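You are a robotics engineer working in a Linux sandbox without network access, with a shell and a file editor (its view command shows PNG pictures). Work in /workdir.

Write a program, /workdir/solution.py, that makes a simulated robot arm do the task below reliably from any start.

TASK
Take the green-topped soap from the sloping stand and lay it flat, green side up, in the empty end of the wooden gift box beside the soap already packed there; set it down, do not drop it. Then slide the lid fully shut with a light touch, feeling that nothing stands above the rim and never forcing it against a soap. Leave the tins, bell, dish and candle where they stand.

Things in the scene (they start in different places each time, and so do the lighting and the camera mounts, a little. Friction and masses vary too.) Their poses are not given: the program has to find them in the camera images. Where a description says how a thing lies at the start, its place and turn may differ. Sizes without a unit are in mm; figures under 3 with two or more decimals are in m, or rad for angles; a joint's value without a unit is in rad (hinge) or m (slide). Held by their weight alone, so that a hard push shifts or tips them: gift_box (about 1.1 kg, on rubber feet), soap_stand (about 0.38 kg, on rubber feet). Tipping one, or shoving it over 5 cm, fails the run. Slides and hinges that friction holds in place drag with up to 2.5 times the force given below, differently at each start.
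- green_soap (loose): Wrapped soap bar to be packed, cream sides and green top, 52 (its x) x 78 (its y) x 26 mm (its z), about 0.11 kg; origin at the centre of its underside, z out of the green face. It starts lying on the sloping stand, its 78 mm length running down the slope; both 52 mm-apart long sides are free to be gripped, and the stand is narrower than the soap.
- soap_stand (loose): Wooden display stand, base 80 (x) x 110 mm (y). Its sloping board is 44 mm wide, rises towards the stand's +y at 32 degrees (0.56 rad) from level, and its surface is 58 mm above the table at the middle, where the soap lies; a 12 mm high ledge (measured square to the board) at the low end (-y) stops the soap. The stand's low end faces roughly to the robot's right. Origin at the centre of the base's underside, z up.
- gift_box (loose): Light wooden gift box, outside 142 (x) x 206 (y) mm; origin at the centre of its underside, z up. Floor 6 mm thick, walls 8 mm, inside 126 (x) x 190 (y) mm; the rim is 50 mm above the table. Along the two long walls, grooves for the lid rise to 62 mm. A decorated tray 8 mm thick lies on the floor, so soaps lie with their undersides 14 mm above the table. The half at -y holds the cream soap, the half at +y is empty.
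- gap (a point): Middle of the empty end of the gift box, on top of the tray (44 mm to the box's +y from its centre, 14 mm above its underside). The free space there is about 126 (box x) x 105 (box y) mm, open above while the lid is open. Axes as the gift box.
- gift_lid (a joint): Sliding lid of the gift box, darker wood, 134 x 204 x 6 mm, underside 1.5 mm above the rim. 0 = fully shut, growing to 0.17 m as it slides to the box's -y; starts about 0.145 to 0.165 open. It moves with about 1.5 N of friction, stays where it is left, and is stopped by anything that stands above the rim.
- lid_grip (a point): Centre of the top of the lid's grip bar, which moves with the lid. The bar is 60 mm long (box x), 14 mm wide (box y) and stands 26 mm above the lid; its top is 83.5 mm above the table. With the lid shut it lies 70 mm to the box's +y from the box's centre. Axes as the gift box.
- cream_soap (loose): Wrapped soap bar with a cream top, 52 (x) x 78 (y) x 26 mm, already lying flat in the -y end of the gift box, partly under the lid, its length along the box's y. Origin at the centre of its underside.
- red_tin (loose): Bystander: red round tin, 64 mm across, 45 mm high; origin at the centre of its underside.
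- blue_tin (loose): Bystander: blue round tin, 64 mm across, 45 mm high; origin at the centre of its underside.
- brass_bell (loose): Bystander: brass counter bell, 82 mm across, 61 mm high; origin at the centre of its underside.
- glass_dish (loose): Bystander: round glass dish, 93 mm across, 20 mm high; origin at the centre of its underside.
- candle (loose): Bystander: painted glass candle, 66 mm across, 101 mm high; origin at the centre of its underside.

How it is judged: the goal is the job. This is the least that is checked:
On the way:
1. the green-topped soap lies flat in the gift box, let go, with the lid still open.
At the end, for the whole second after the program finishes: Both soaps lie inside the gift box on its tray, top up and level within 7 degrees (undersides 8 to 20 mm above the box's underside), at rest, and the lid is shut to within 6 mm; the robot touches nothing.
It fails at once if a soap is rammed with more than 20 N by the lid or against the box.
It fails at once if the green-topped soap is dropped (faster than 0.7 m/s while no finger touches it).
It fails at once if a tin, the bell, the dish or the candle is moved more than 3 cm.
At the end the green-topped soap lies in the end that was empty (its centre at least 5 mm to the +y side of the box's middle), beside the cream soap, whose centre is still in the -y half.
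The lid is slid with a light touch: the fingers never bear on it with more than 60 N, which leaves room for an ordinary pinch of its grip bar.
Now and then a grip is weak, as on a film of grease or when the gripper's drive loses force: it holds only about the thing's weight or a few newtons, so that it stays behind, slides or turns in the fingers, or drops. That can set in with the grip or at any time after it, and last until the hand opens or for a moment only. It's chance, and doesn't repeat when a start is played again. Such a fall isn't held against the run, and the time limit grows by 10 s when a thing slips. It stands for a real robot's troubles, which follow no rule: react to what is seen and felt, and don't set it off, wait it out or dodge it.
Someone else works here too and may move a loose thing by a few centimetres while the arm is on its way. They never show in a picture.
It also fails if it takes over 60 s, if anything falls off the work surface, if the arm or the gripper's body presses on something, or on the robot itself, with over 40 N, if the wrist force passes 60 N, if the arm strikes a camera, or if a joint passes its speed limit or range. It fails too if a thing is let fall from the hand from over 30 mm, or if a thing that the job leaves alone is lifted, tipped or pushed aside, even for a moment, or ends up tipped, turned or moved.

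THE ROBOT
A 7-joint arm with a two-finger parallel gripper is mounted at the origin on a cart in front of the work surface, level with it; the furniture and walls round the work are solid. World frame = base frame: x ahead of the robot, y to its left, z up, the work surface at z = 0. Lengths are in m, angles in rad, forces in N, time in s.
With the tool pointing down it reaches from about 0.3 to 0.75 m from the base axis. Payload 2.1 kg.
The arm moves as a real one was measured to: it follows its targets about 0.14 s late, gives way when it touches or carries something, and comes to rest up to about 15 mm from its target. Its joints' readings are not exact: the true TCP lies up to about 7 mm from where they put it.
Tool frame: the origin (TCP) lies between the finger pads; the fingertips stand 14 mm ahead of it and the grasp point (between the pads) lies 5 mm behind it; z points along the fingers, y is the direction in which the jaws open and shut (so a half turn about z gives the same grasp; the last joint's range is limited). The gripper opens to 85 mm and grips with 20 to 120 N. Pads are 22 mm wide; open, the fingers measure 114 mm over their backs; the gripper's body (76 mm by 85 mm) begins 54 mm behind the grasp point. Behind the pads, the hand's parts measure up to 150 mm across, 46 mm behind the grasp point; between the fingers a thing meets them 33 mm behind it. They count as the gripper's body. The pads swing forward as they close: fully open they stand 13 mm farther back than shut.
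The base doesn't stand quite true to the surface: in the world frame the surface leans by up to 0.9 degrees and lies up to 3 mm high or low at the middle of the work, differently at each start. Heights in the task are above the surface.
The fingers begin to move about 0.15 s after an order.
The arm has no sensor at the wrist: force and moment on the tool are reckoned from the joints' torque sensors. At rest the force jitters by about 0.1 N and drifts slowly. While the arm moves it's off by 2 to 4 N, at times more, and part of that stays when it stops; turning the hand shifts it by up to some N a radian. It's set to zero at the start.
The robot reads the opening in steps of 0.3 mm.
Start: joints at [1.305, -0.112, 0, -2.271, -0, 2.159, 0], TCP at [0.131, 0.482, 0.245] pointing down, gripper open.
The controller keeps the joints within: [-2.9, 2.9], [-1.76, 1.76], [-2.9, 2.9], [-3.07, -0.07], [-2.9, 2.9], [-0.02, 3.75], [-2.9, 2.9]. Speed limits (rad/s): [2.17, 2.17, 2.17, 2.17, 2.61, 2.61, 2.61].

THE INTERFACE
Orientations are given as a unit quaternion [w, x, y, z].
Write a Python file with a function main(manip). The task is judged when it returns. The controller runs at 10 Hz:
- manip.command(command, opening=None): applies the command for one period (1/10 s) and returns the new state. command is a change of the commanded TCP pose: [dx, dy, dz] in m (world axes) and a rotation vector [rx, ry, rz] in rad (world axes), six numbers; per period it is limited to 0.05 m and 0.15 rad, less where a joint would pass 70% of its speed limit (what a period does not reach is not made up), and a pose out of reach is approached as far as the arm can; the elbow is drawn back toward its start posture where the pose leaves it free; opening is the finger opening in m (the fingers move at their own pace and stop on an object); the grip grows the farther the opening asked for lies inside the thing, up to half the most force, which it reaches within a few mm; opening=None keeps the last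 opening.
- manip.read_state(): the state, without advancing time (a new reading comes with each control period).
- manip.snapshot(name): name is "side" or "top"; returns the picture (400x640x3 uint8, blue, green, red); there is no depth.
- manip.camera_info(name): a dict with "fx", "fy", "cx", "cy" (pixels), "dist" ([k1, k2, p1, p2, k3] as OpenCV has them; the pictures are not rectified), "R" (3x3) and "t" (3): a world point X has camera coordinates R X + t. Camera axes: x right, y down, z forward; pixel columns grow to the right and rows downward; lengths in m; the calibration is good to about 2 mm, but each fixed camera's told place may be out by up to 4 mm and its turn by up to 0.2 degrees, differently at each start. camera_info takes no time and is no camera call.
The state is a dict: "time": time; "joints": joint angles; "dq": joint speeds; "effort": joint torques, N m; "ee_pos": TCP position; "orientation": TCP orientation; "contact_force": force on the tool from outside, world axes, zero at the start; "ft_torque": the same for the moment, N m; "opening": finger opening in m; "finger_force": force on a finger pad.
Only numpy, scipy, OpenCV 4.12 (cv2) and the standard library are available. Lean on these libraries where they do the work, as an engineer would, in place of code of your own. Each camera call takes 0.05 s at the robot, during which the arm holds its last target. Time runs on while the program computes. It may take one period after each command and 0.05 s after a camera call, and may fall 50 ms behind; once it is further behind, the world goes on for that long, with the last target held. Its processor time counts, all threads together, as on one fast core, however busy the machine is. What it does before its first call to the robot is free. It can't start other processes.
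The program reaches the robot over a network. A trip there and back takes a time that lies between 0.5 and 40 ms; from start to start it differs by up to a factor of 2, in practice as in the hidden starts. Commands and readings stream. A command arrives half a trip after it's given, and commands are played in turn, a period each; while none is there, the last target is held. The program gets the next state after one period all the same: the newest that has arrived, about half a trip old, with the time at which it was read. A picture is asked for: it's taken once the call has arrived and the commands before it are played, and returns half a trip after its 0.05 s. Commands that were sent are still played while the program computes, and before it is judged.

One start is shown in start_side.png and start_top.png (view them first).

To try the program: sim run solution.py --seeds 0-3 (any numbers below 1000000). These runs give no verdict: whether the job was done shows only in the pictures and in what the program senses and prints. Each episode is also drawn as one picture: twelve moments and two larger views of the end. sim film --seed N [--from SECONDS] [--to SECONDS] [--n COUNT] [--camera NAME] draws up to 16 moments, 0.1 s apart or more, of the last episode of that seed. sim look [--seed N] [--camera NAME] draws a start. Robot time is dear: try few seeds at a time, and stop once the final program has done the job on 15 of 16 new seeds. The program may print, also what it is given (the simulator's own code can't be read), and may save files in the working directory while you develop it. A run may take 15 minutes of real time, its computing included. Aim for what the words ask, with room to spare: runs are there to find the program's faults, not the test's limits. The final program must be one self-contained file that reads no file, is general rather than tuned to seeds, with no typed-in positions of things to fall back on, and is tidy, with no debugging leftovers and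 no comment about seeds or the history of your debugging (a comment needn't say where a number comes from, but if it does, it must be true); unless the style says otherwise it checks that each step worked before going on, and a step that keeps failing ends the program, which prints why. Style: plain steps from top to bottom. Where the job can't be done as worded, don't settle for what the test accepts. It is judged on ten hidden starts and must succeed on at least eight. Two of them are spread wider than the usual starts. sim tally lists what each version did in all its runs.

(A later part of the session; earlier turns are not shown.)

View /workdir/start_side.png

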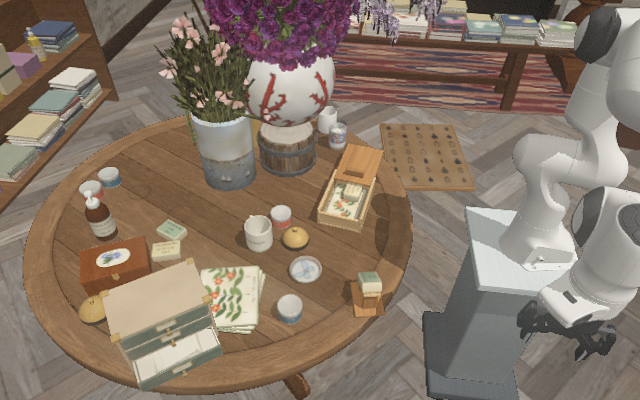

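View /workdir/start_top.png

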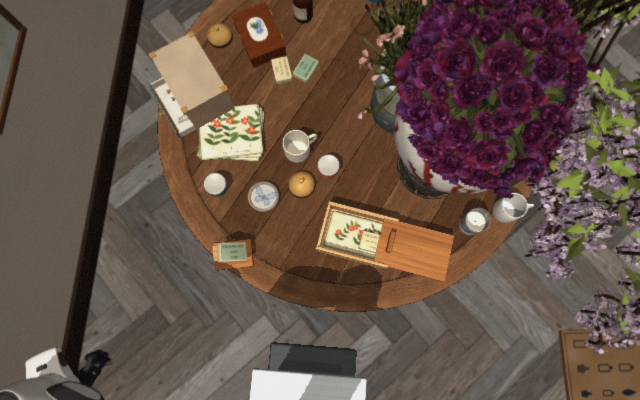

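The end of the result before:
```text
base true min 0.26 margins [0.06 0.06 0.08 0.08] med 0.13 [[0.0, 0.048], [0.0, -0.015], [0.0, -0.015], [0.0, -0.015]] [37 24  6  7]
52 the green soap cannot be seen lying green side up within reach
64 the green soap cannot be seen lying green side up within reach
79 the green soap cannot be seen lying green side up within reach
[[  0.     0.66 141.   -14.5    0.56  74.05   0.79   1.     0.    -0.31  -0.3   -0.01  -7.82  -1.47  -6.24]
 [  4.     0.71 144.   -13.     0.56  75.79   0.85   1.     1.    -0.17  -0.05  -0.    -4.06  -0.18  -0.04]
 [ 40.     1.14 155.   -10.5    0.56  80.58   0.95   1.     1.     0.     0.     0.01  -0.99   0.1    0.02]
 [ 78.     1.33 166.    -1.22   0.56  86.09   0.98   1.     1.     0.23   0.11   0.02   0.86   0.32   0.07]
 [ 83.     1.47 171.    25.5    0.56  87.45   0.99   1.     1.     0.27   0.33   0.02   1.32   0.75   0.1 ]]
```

```bash
cd /workdir; sim run solution.py --seeds 100-107
```

```text
seed 100: ran (33.52 s, 2.12 s of it while the program computed)
  peaks (forces smoothed over 0.04 s; joint_speed as a share of its limit): {'wrist_N': 7.65, 'joint_speed': 0.66}
  printed:
    The soap lies flat in the box at x 1, y 43 mm, its top 41 mm high.
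    The lid is open by 0.5 mm; the box has shifted by 1 mm.
    Done: the soap is packed and the lid is shut.
seed 101: ran (2.14 s, 0.5 s of it while the program computed)
  peaks (forces smoothed over 0.04 s; joint_speed as a share of its limit): {'wrist_N': 0.03, 'joint_speed': 0.0}
  printed:
    Stopped: the green soap cannot be seen lying green side up within reach.
seed 102: ran (33.76 s, 1.81 s of it while the program computed)
  peaks (forces smoothed over 0.04 s; joint_speed as a share of its limit): {'wrist_N': 6.59, 'joint_speed': 0.65}
  printed:
    The soap lies flat in the box at x 1, y 45 mm, its top 41 mm high.
    The lid is open by 1.0 mm; the box has shifted by 2 mm.
    Done: the soap is packed and the lid is shut.
seed 103: ran (34.85 s, 2.1 s of it while the program computed)
  peaks (forces smoothed over 0.04 s; joint_speed as a share of its limit): {'wrist_N': 15.01, 'joint_speed': 0.63}
  printed:
    The soap lies flat in the box at x 5, y 49 mm, its top 42 mm high.
    The lid is open by 0.0 mm; the box has shifted by 2 mm.
    Done: the soap is packed and the lid is shut.
seed 104: ran (33.82 s, 1.88 s of it while the program computed)
  peaks (forces smoothed over 0.04 s; joint_speed as a share of its limit): {'wrist_N': 9.59, 'joint_speed': 0.72}
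  printed:
    The soap lies flat in the box at x -2, y 43 mm, its top 42 mm high.
    The lid is open by 0.0 mm; the box has shifted by 0 mm.
    Done: the soap is packed and the lid is shut.
seed 105: ran (33.55 s, 2.17 s of it while the program computed)
  peaks (forces smoothed over 0.04 s; joint_speed as a share of its limit): {'wrist_N': 6.95, 'joint_speed': 0.63}
  printed:
    The soap lies flat in the box at x 2, y 47 mm, its top 43 mm high.
    The lid is open by 0.0 mm; the box has shifted by 1 mm.
    Done: the soap is packed and the lid is shut.
seed 106: ran (33.82 s, 2.16 s of it while the program computed)
  peaks (forces smoothed over 0.04 s; joint_speed as a share of its limit): {'wrist_N': 6.98, 'joint_speed': 0.61}
  printed:
    The soap lies flat in the box at x 2, y 44 mm, its top 42 mm high.
    The lid is open by 0.5 mm; the box has shifted by 2 mm.
    Done: the soap is packed and the lid is shut.
seed 107: ran (32.39 s, 2.09 s of it while the program computed)
  peaks (forces smoothed over 0.04 s; joint_speed as a share of its limit): {'wrist_N': 7.46, 'joint_speed': 0.64}
  printed:
    The soap lies flat in the box at x 1, y 47 mm, its top 41 mm high.
    The lid is open by 0.0 mm; the box has shifted by 1 mm.
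    Done: the soap is packed and the lid is shut.
seed 100 drawn, picture: /workdir/pics/film_42_100.png
seed 102 drawn, picture: /workdir/pics/film_42_102.png
seed 103 drawn, picture: /workdir/pics/film_42_103.png
seed 104 drawn, picture: /workdir/pics/film_42_104.png
seed 105 drawn, picture: /workdir/pics/film_42_105.png
seed 106 drawn, picture: /workdir/pics/film_42_106.png
seed 107 drawn, picture: /workdir/pics/film_42_107.png
8 run
```

```bash
cd /workdir; a=$(sim look --seed 101 --camera top | awk '{print $2}'); b=$(sim look --seed 101 --camera side | awk '{print $2}'); python3 -c "
import cv2,numpy as np
cv2.imwrite('a.png',cv2.resize(np.hstack([cv2.imread('$a'),cv2.imread('$b')]),None,fx=1.5,fy=1.5,interpolation=cv2.INTER_CUBIC))"; cp $a looks/t_101.png; cp $b looks/s_101.png
```

View /workdir/a.png

View /workdir/pics/film_42_103.png

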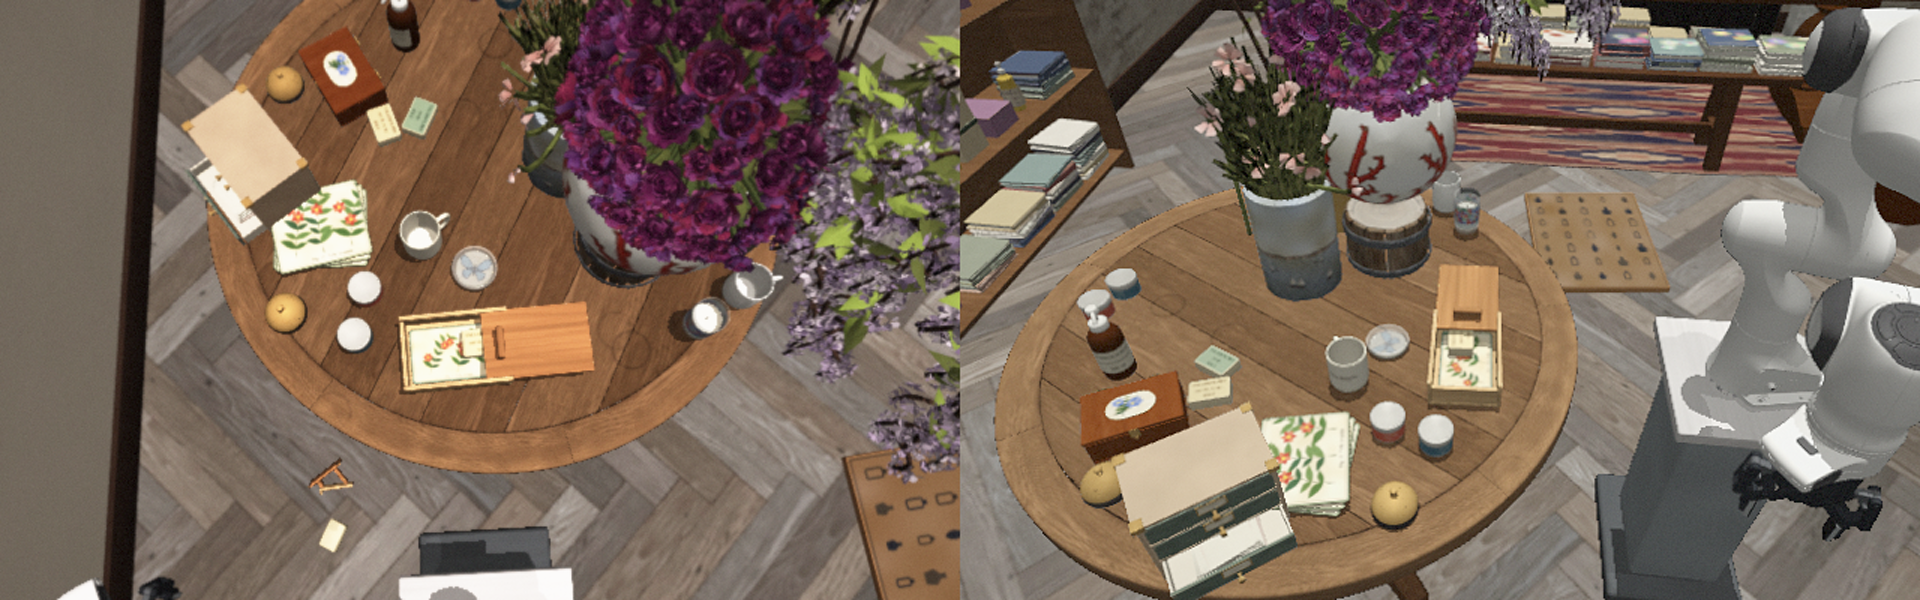

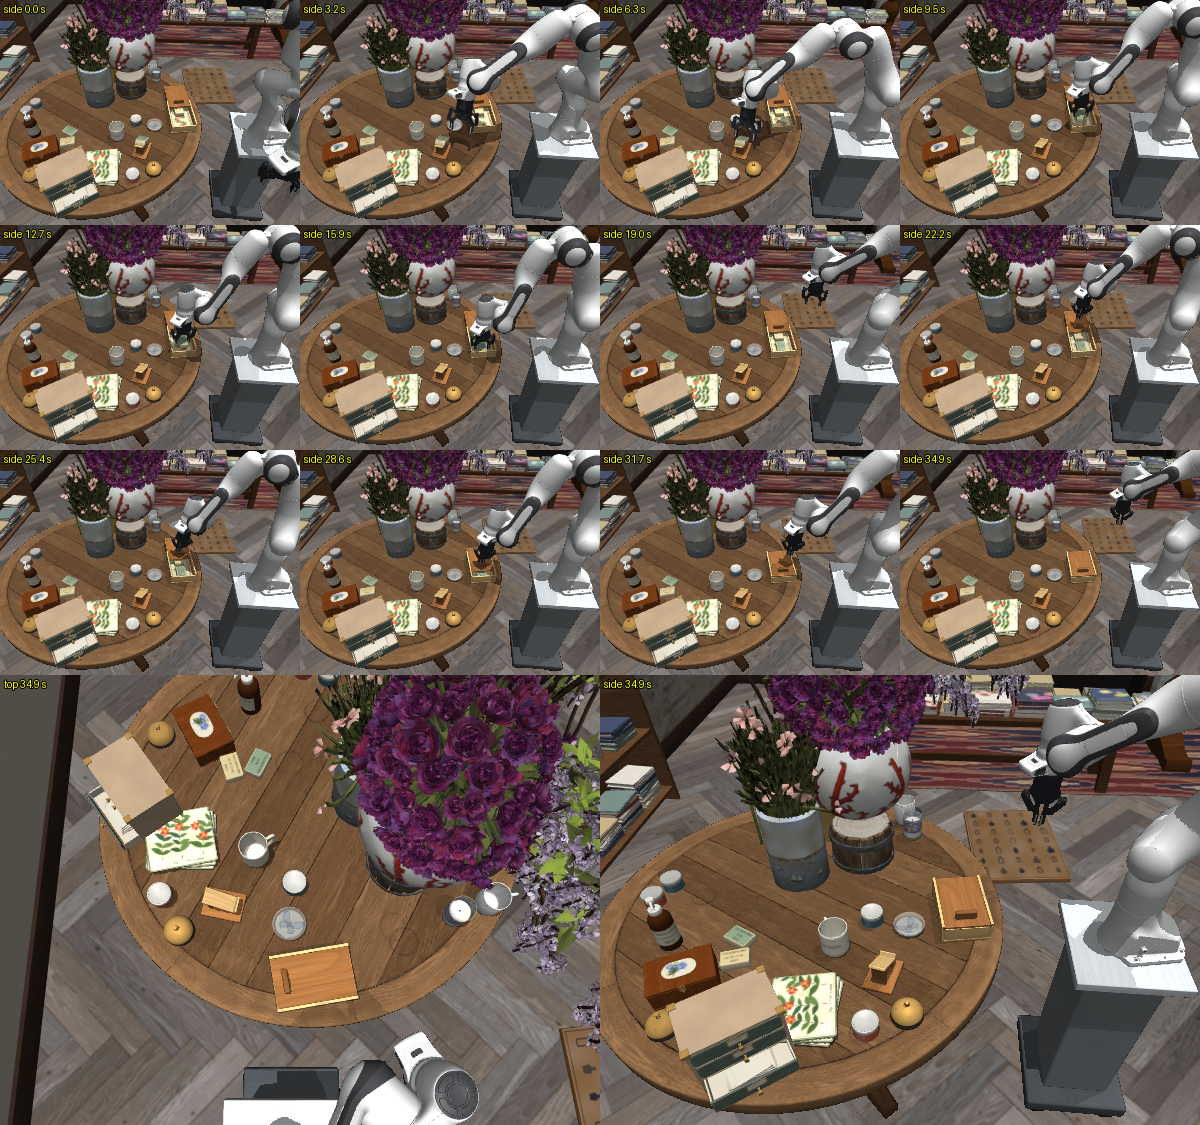

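```bash
cd /workdir; sed -n 1,45p solution.py; echo ...; grep -n "print(\|seed\|open(" solution.py; awk 'length>112{print FILENAME":"FNR": "length}' solution.py; wc -l solution.py; python3 -m pyflakes solution.py 2>&1 | head
```

```bash
cd /workdir; sim run solution.py --seeds 108-115
```

```text
"""Pack the green-topped soap into the gift box and slide the lid shut.

The hand parks out of the cameras' way for a full look before and after each part of the job,
and the side camera checks once more just before every descent. See main() for the steps.
"""
from dataclasses import dataclass

import cv2
import numpy as np
from scipy.ndimage import map_coordinates
from scipy.optimize import least_squares, minimize
from scipy.spatial.transform import Rotation

# Sizes of the things, in m and rad.
SOAP_WIDTH, SOAP_LENGTH, SOAP_HEIGHT = 0.052, 0.078, 0.026
GREEN_HALF = np.array([0.023, 0.036])  # half the green face as it shows in the pictures
SLOPE = 0.56
STAND_FACE_Z = 0.058 + SOAP_HEIGHT * np.cos(SLOPE)
BOX_OUT, BOX_IN = np.array([0.071, 0.103]), np.array([0.063, 0.095])  # half sizes
TRAY_Z, RIM_Z, RAIL_Z, LID_Z = 0.014, 0.050, 0.062, 0.0575
PACKED_FACE_Z = TRAY_Z + SOAP_HEIGHT
TRAY_HALF_WIDTH, GAP_Y = 0.053, 0.044
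LID_HALF_LENGTH, BAR_Y, BAR_WIDTH = 0.102, 0.070, 0.014

# The hand and its moves.
PERIOD = 0.1
LAG = 2  # periods by which a reading trails its command
FINGERTIP = 0.018  # how far below the TCP's reading the shut fingertips touch a surface
PAD_WIDTH = 0.022
GRIP_DEPTH = 0.006  # TCP below the green face; the fingertips stay above the soap's underside
WIDE, NARROW, RELEASE, GRIP, PUSHING = 0.085, 0.070, 0.062, 0.030, 0.008  # openings
FIRM = 20.0  # least pad force, in N, with which the soap is lifted
HOVER_Z, TRAVEL_Z = 0.10, 0.125
PARK = np.array([0.24, -0.28, 0.20])  # here the arm hides the work from neither camera
JAWS = np.array([[0, 1, 0], [1, 0, 0], [0, 0, -1.0]])  # pointing down, jaws along a thing's x
UP = np.array([0.0, 0.0, 1.0])

SHUT = 0.004  # the lid counts as shut when it is seen to be open by no more than this
TRIES = 4
LAST_PICK = 52.0  # s; a try at the soap begun later could not be finished


class Failure(Exception):
    """The job cannot be finished; the message says why."""

...
579:        print(f"The box has been moved by {np.linalg.norm(seen.p - box.p) * 1000:.0f} mm.")
593:        print(f"The green soap has been moved by {np.linalg.norm(seen.p - face.p) * 1000:.0f} mm.")
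631:        print("The grip does not feel firm; letting go.")
661:        print("The soap touched down on something above the tray.")
686:                print("The cream soap lies in the way; sliding it back into its own end.")
694:            print(f"Looking again: {trouble}.")
699:            print(f"The soap lies flat in the box at x {x:.0f}, y {y:.0f} mm, its top {z:.0f} mm high.")
712:            print(f"Looking again: {trouble}.")
717:        print(f"The lid is open by {max(slide, 0) * 1000:.1f} mm; "
732:        print("Done: the soap is packed and the lid is shut.")
734:        print(f"Stopped: {reason}.")
solution.py:205: 114
734 solution.py
```

```text
seed 108: ran (32.53 s, 2.88 s of it while the program computed)
  peaks (forces smoothed over 0.04 s; joint_speed as a share of its limit): {'wrist_N': 8.18, 'joint_speed': 0.66}
  printed:
    The soap lies flat in the box at x -1, y 45 mm, its top 41 mm high.
    The lid is open by 0.5 mm; the box has shifted by 2 mm.
    Done: the soap is packed and the lid is shut.
seed 109: ran (34.07 s, 2.17 s of it while the program computed)
  peaks (forces smoothed over 0.04 s; joint_speed as a share of its limit): {'wrist_N': 6.43, 'joint_speed': 0.64}
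  printed:
    The soap lies flat in the box at x -0, y 44 mm, its top 42 mm high.
    The lid is open by 0.0 mm; the box has shifted by 2 mm.
    Done: the soap is packed and the lid is shut.
seed 110: ran (34.21 s, 2.56 s of it while the program computed)
  peaks (forces smoothed over 0.04 s; joint_speed as a share of its limit): {'wrist_N': 7.73, 'joint_speed': 0.64}
  printed:
    The soap lies flat in the box at x 2, y 43 mm, its top 40 mm high.
    The lid is open by 0.0 mm; the box has shifted by 1 mm.
    Done: the soap is packed and the lid is shut.
seed 111: ran (33.8 s, 2.32 s of it while the program computed)
  peaks (forces smoothed over 0.04 s; joint_speed as a share of its limit): {'wrist_N': 7.33, 'joint_speed': 0.67}
  printed:
    The soap lies flat in the box at x 5, y 46 mm, its top 41 mm high.
    The lid is open by 0.0 mm; the box has shifted by 3 mm.
    Done: the soap is packed and the lid is shut.
seed 112: ran (33.78 s, 2.03 s of it while the program computed)
  peaks (forces smoothed over 0.04 s; joint_speed as a share of its limit): {'wrist_N': 7.14, 'joint_speed': 0.64}
  printed:
    The soap lies flat in the box at x -0, y 45 mm, its top 41 mm high.
    The lid is open by 1.0 mm; the box has shifted by 1 mm.
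    Done: the soap is packed and the lid is shut.
seed 113: ran (33.84 s, 2.28 s of it while the program computed)
  peaks (forces smoothed over 0.04 s; joint_speed as a share of its limit): {'wrist_N': 6.4, 'joint_speed': 0.64}
  printed:
    The soap lies flat in the box at x 1, y 50 mm, its top 43 mm high.
    The lid is open by 0.5 mm; the box has shifted by 2 mm.
    Done: the soap is packed and the lid is shut.
seed 114: ran (33.55 s, 2.17 s of it while the program computed)
  peaks (forces smoothed over 0.04 s; joint_speed as a share of its limit): {'wrist_N': 9.02, 'joint_speed': 0.59}
  printed:
    The soap lies flat in the box at x 1, y 45 mm, its top 41 mm high.
    The lid is open by 0.0 mm; the box has shifted by 2 mm.
    Done: the soap is packed and the lid is shut.
seed 115: ran (34.24 s, 2.64 s of it while the program computed)
  peaks (forces smoothed over 0.04 s; joint_speed as a share of its limit): {'wrist_N': 5.5, 'joint_speed': 0.63}
  printed:
    The soap lies flat in the box at x 2, y 44 mm, its top 41 mm high.
    The lid is open by 0.0 mm; the box has shifted by 0 mm.
    Done: the soap is packed and the lid is shut.
seed 108 drawn, picture: /workdir/pics/film_50_108.png
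seed 109 drawn, picture: /workdir/pics/film_50_109.png
seed 110 drawn, picture: /workdir/pics/film_50_110.png
seed 111 drawn, picture: /workdir/pics/film_50_111.png
seed 112 drawn, picture: /workdir/pics/film_50_112.png
seed 113 drawn, picture: /workdir/pics/film_50_113.png
seed 114 drawn, picture: /workdir/pics/film_50_114.png
seed 115 drawn, picture: /workdir/pics/film_50_115.png
8 run
```

```bash
cd /workdir; python3 - <<'E'
import cv2,glob,numpy as np
ims=[]
for f in sorted(glob.glob('pics/film_42_*.png')+glob.glob('pics/film_50_*.png')):
    a=cv2.imread(f); s=cv2.resize(a[55:205,110:230],(216,270),interpolation=cv2.INTER_CUBIC); e=cv2.resize(a[785:1085,750:1030],(252,270))
    m=cv2.resize(a[280:430,710:830],(216,270),interpolation=cv2.INTER_CUBIC)
    x=np.hstack([s,m,e]); cv2.putText(x,f[-7:-4],(5,22),0,.7,(0,255,255),2); ims.append(x)
cv2.imwrite('a.png',np.vstack([np.hstack(ims[i:i+3]) for i in range(0,15,3)]))
E
sim tally
```

View /workdir/a.png

```text
version 1, probe.py: 12 runs, on seeds 0-11; peak wrist force 0 N, highest fall 0 mm, largest shift of a thing to be left alone 0 mm
version 2, exp1.py: 1 runs, on seeds 0; peak wrist force 9 N, highest fall 0 mm, largest shift of a thing to be left alone 18 mm
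version 3, trial.py: 4 runs, on seeds 1-3,29; peak wrist force 9 N, highest fall 0 mm, largest shift of a thing to be left alone 4 mm
version 4, trial.py: 8 runs, on seeds 4-11; peak wrist force 17 N, highest fall 2 mm, largest shift of a thing to be left alone 14 mm
version 5, fa.py: 1 runs, on seeds 8; peak wrist force 7 N, highest fall 6 mm, largest shift of a thing to be left alone 1 mm
version 6, fb.py: 1 runs, on seeds 4; peak wrist force 9 N, highest fall 0 mm, largest shift of a thing to be left alone 4 mm
version 7, fc.py: 1 runs, on seeds 4; peak wrist force 9 N, highest fall 19 mm, largest shift of a thing to be left alone 3 mm
version 8, fb.py: 1 runs, on seeds 4; peak wrist force 17 N, highest fall 53 mm, largest shift of a thing to be left alone 4 mm
version 9, fc.py: 2 runs, on seeds 4,6; peak wrist force 12 N, highest fall 25 mm, largest shift of a thing to be left alone 0 mm
version 10, trial.py: 3 runs, on seeds 6,20,72; peak wrist force 15 N, highest fall 0 mm, largest shift of a thing to be left alone 6 mm
version 11, solution.py as it stands: 16 runs, on seeds 100-115; peak wrist force 15 N, highest fall 3 mm, largest shift of a thing to be left alone 38 mm
```

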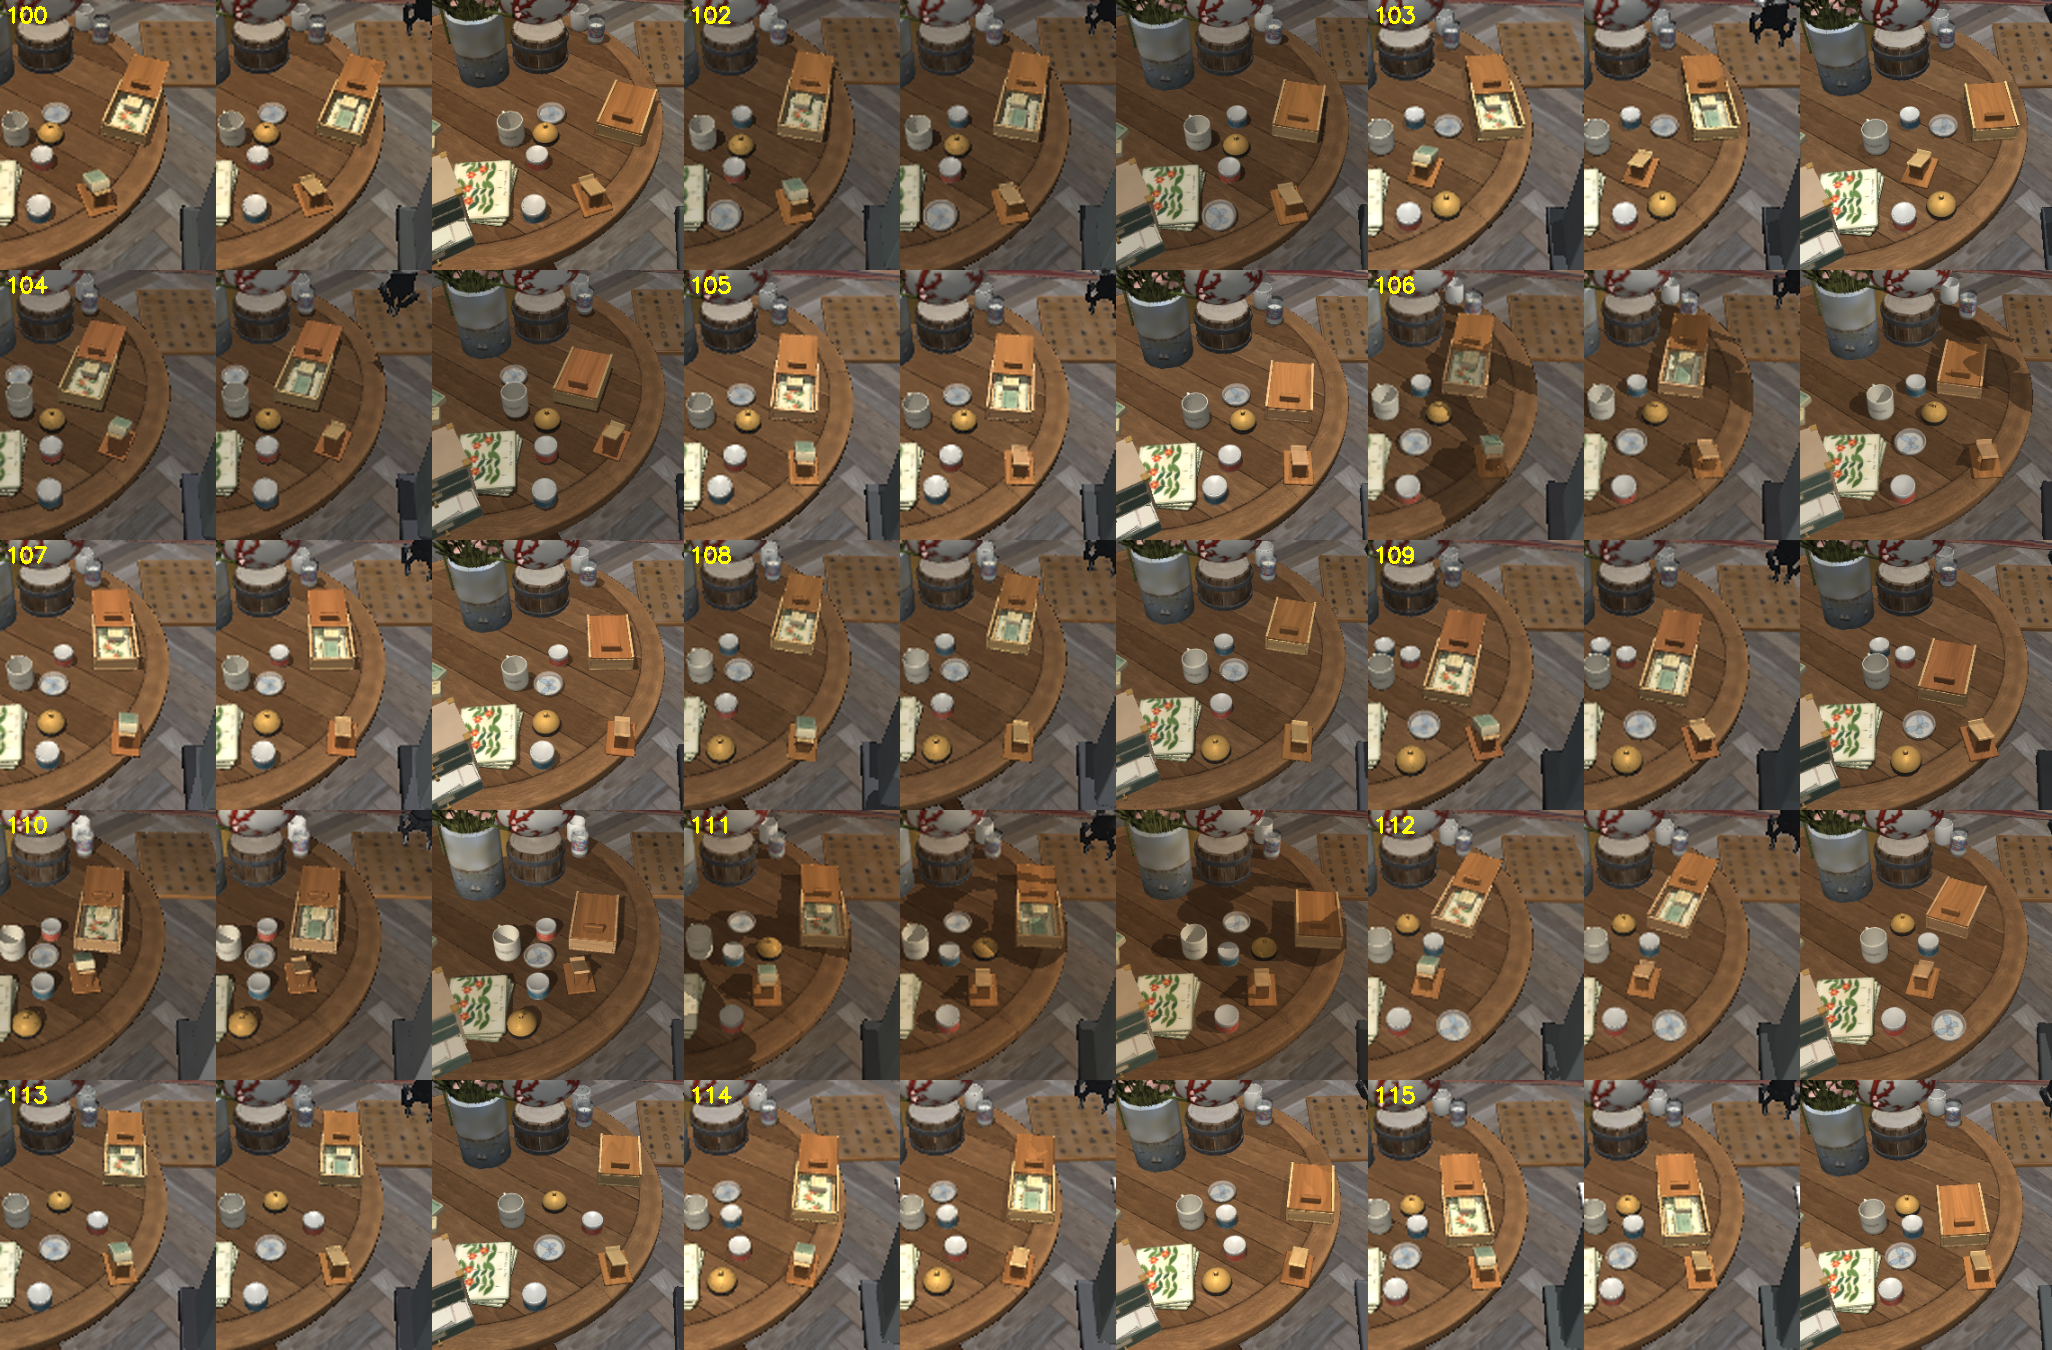

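```bash
cd /workdir; mkdir -p chk; for s in $(seq 100 115); do f=$(sim film --seed $s --n 2 --camera top | grep -o '/workdir/pics/[^ ]*png'); [ -n "$f" ] && cp $f chk/$s.png || echo "no film $s"; done; python3 -c "
import cv2,glob
for f in sorted(glob.glob('chk/*.png'))[:3]: print(f,cv2.imread(f).shape)"; sim film --seed 101 --n 6 --camera top
```

View /workdir/chk/100.png

```text
chk/100.png (450, 1200, 3)
chk/101.png (450, 1200, 3)
chk/102.png (450, 1200, 3)
picture: /workdir/pics/part_16_101.png
```

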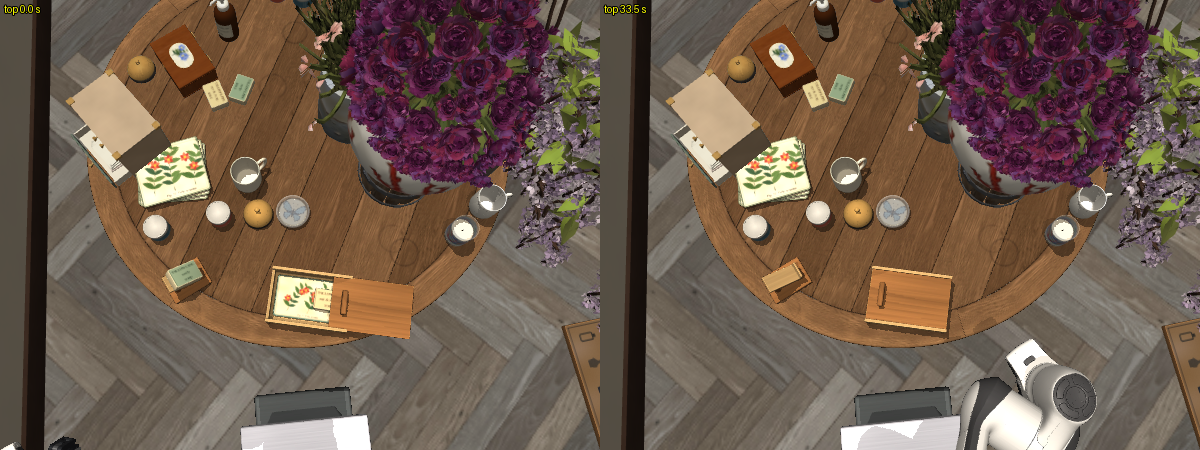

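```bash
cd /workdir; python3 - <<'E'
import cv2,numpy as np
ims=[]
for s in range(100,116):
    a=cv2.imread(f'chk/{s}.png'); A,B=a[:,:600],a[:,600:]
    d=cv2.absdiff(A,B).max(-1); x=(A*.45).astype(np.uint8); x[d>28]=(0,255,255); x=x[130:450,90:550].copy()
    cv2.putText(x,str(s),(5,310),0,.8,(255,255,255),2); ims.append(x)
cv2.imwrite('a.png',np.vstack([np.hstack(ims[i:i+4]) for i in range(0,16,4)]))
E
```

View /workdir/a.png

View /workdir/pics/part_16_101.png

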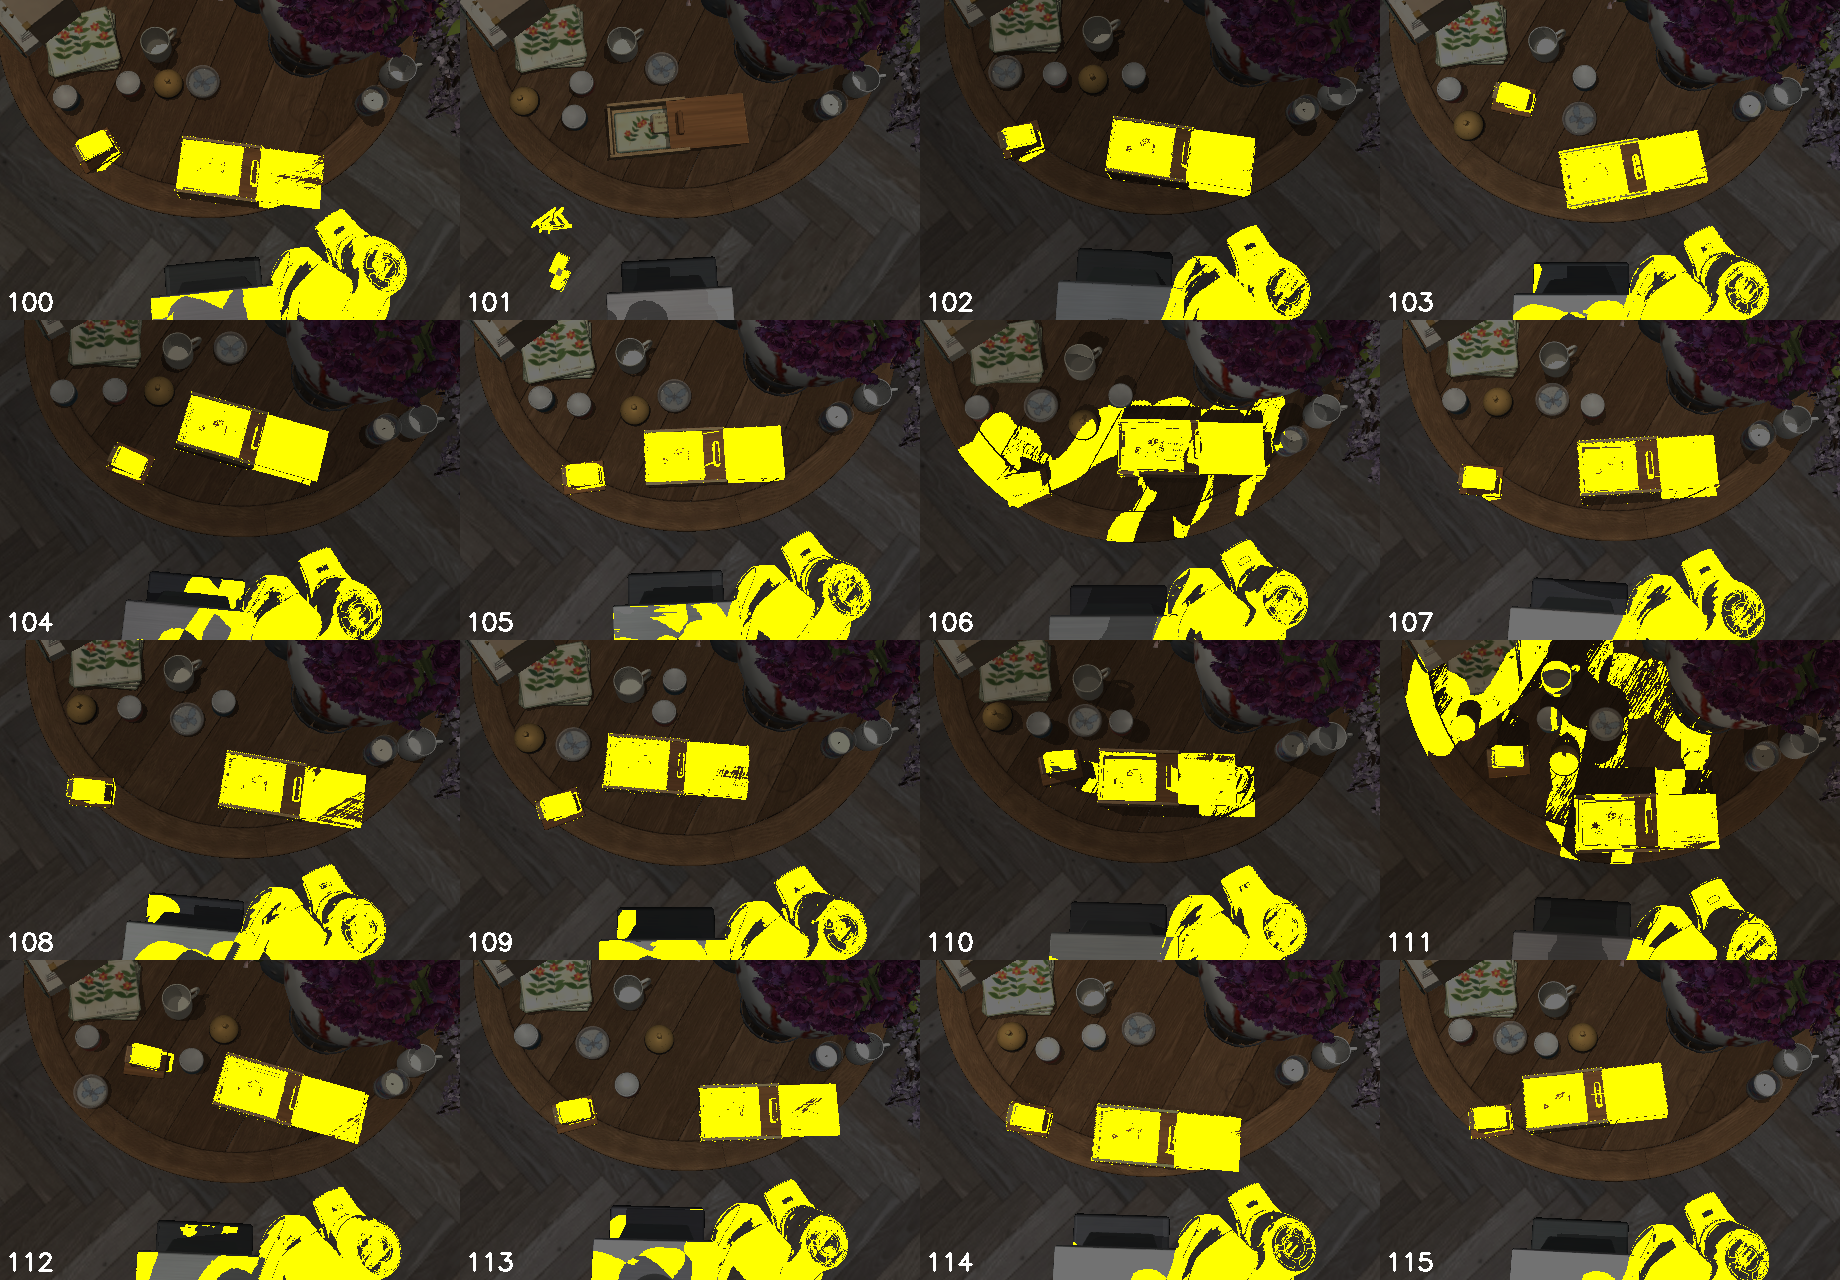

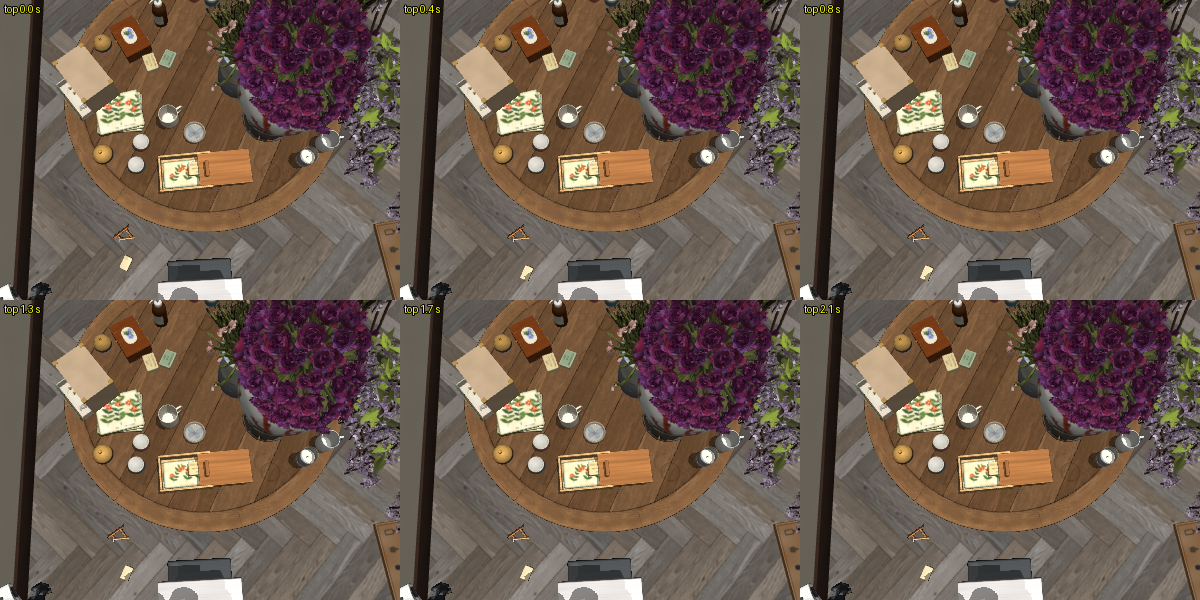

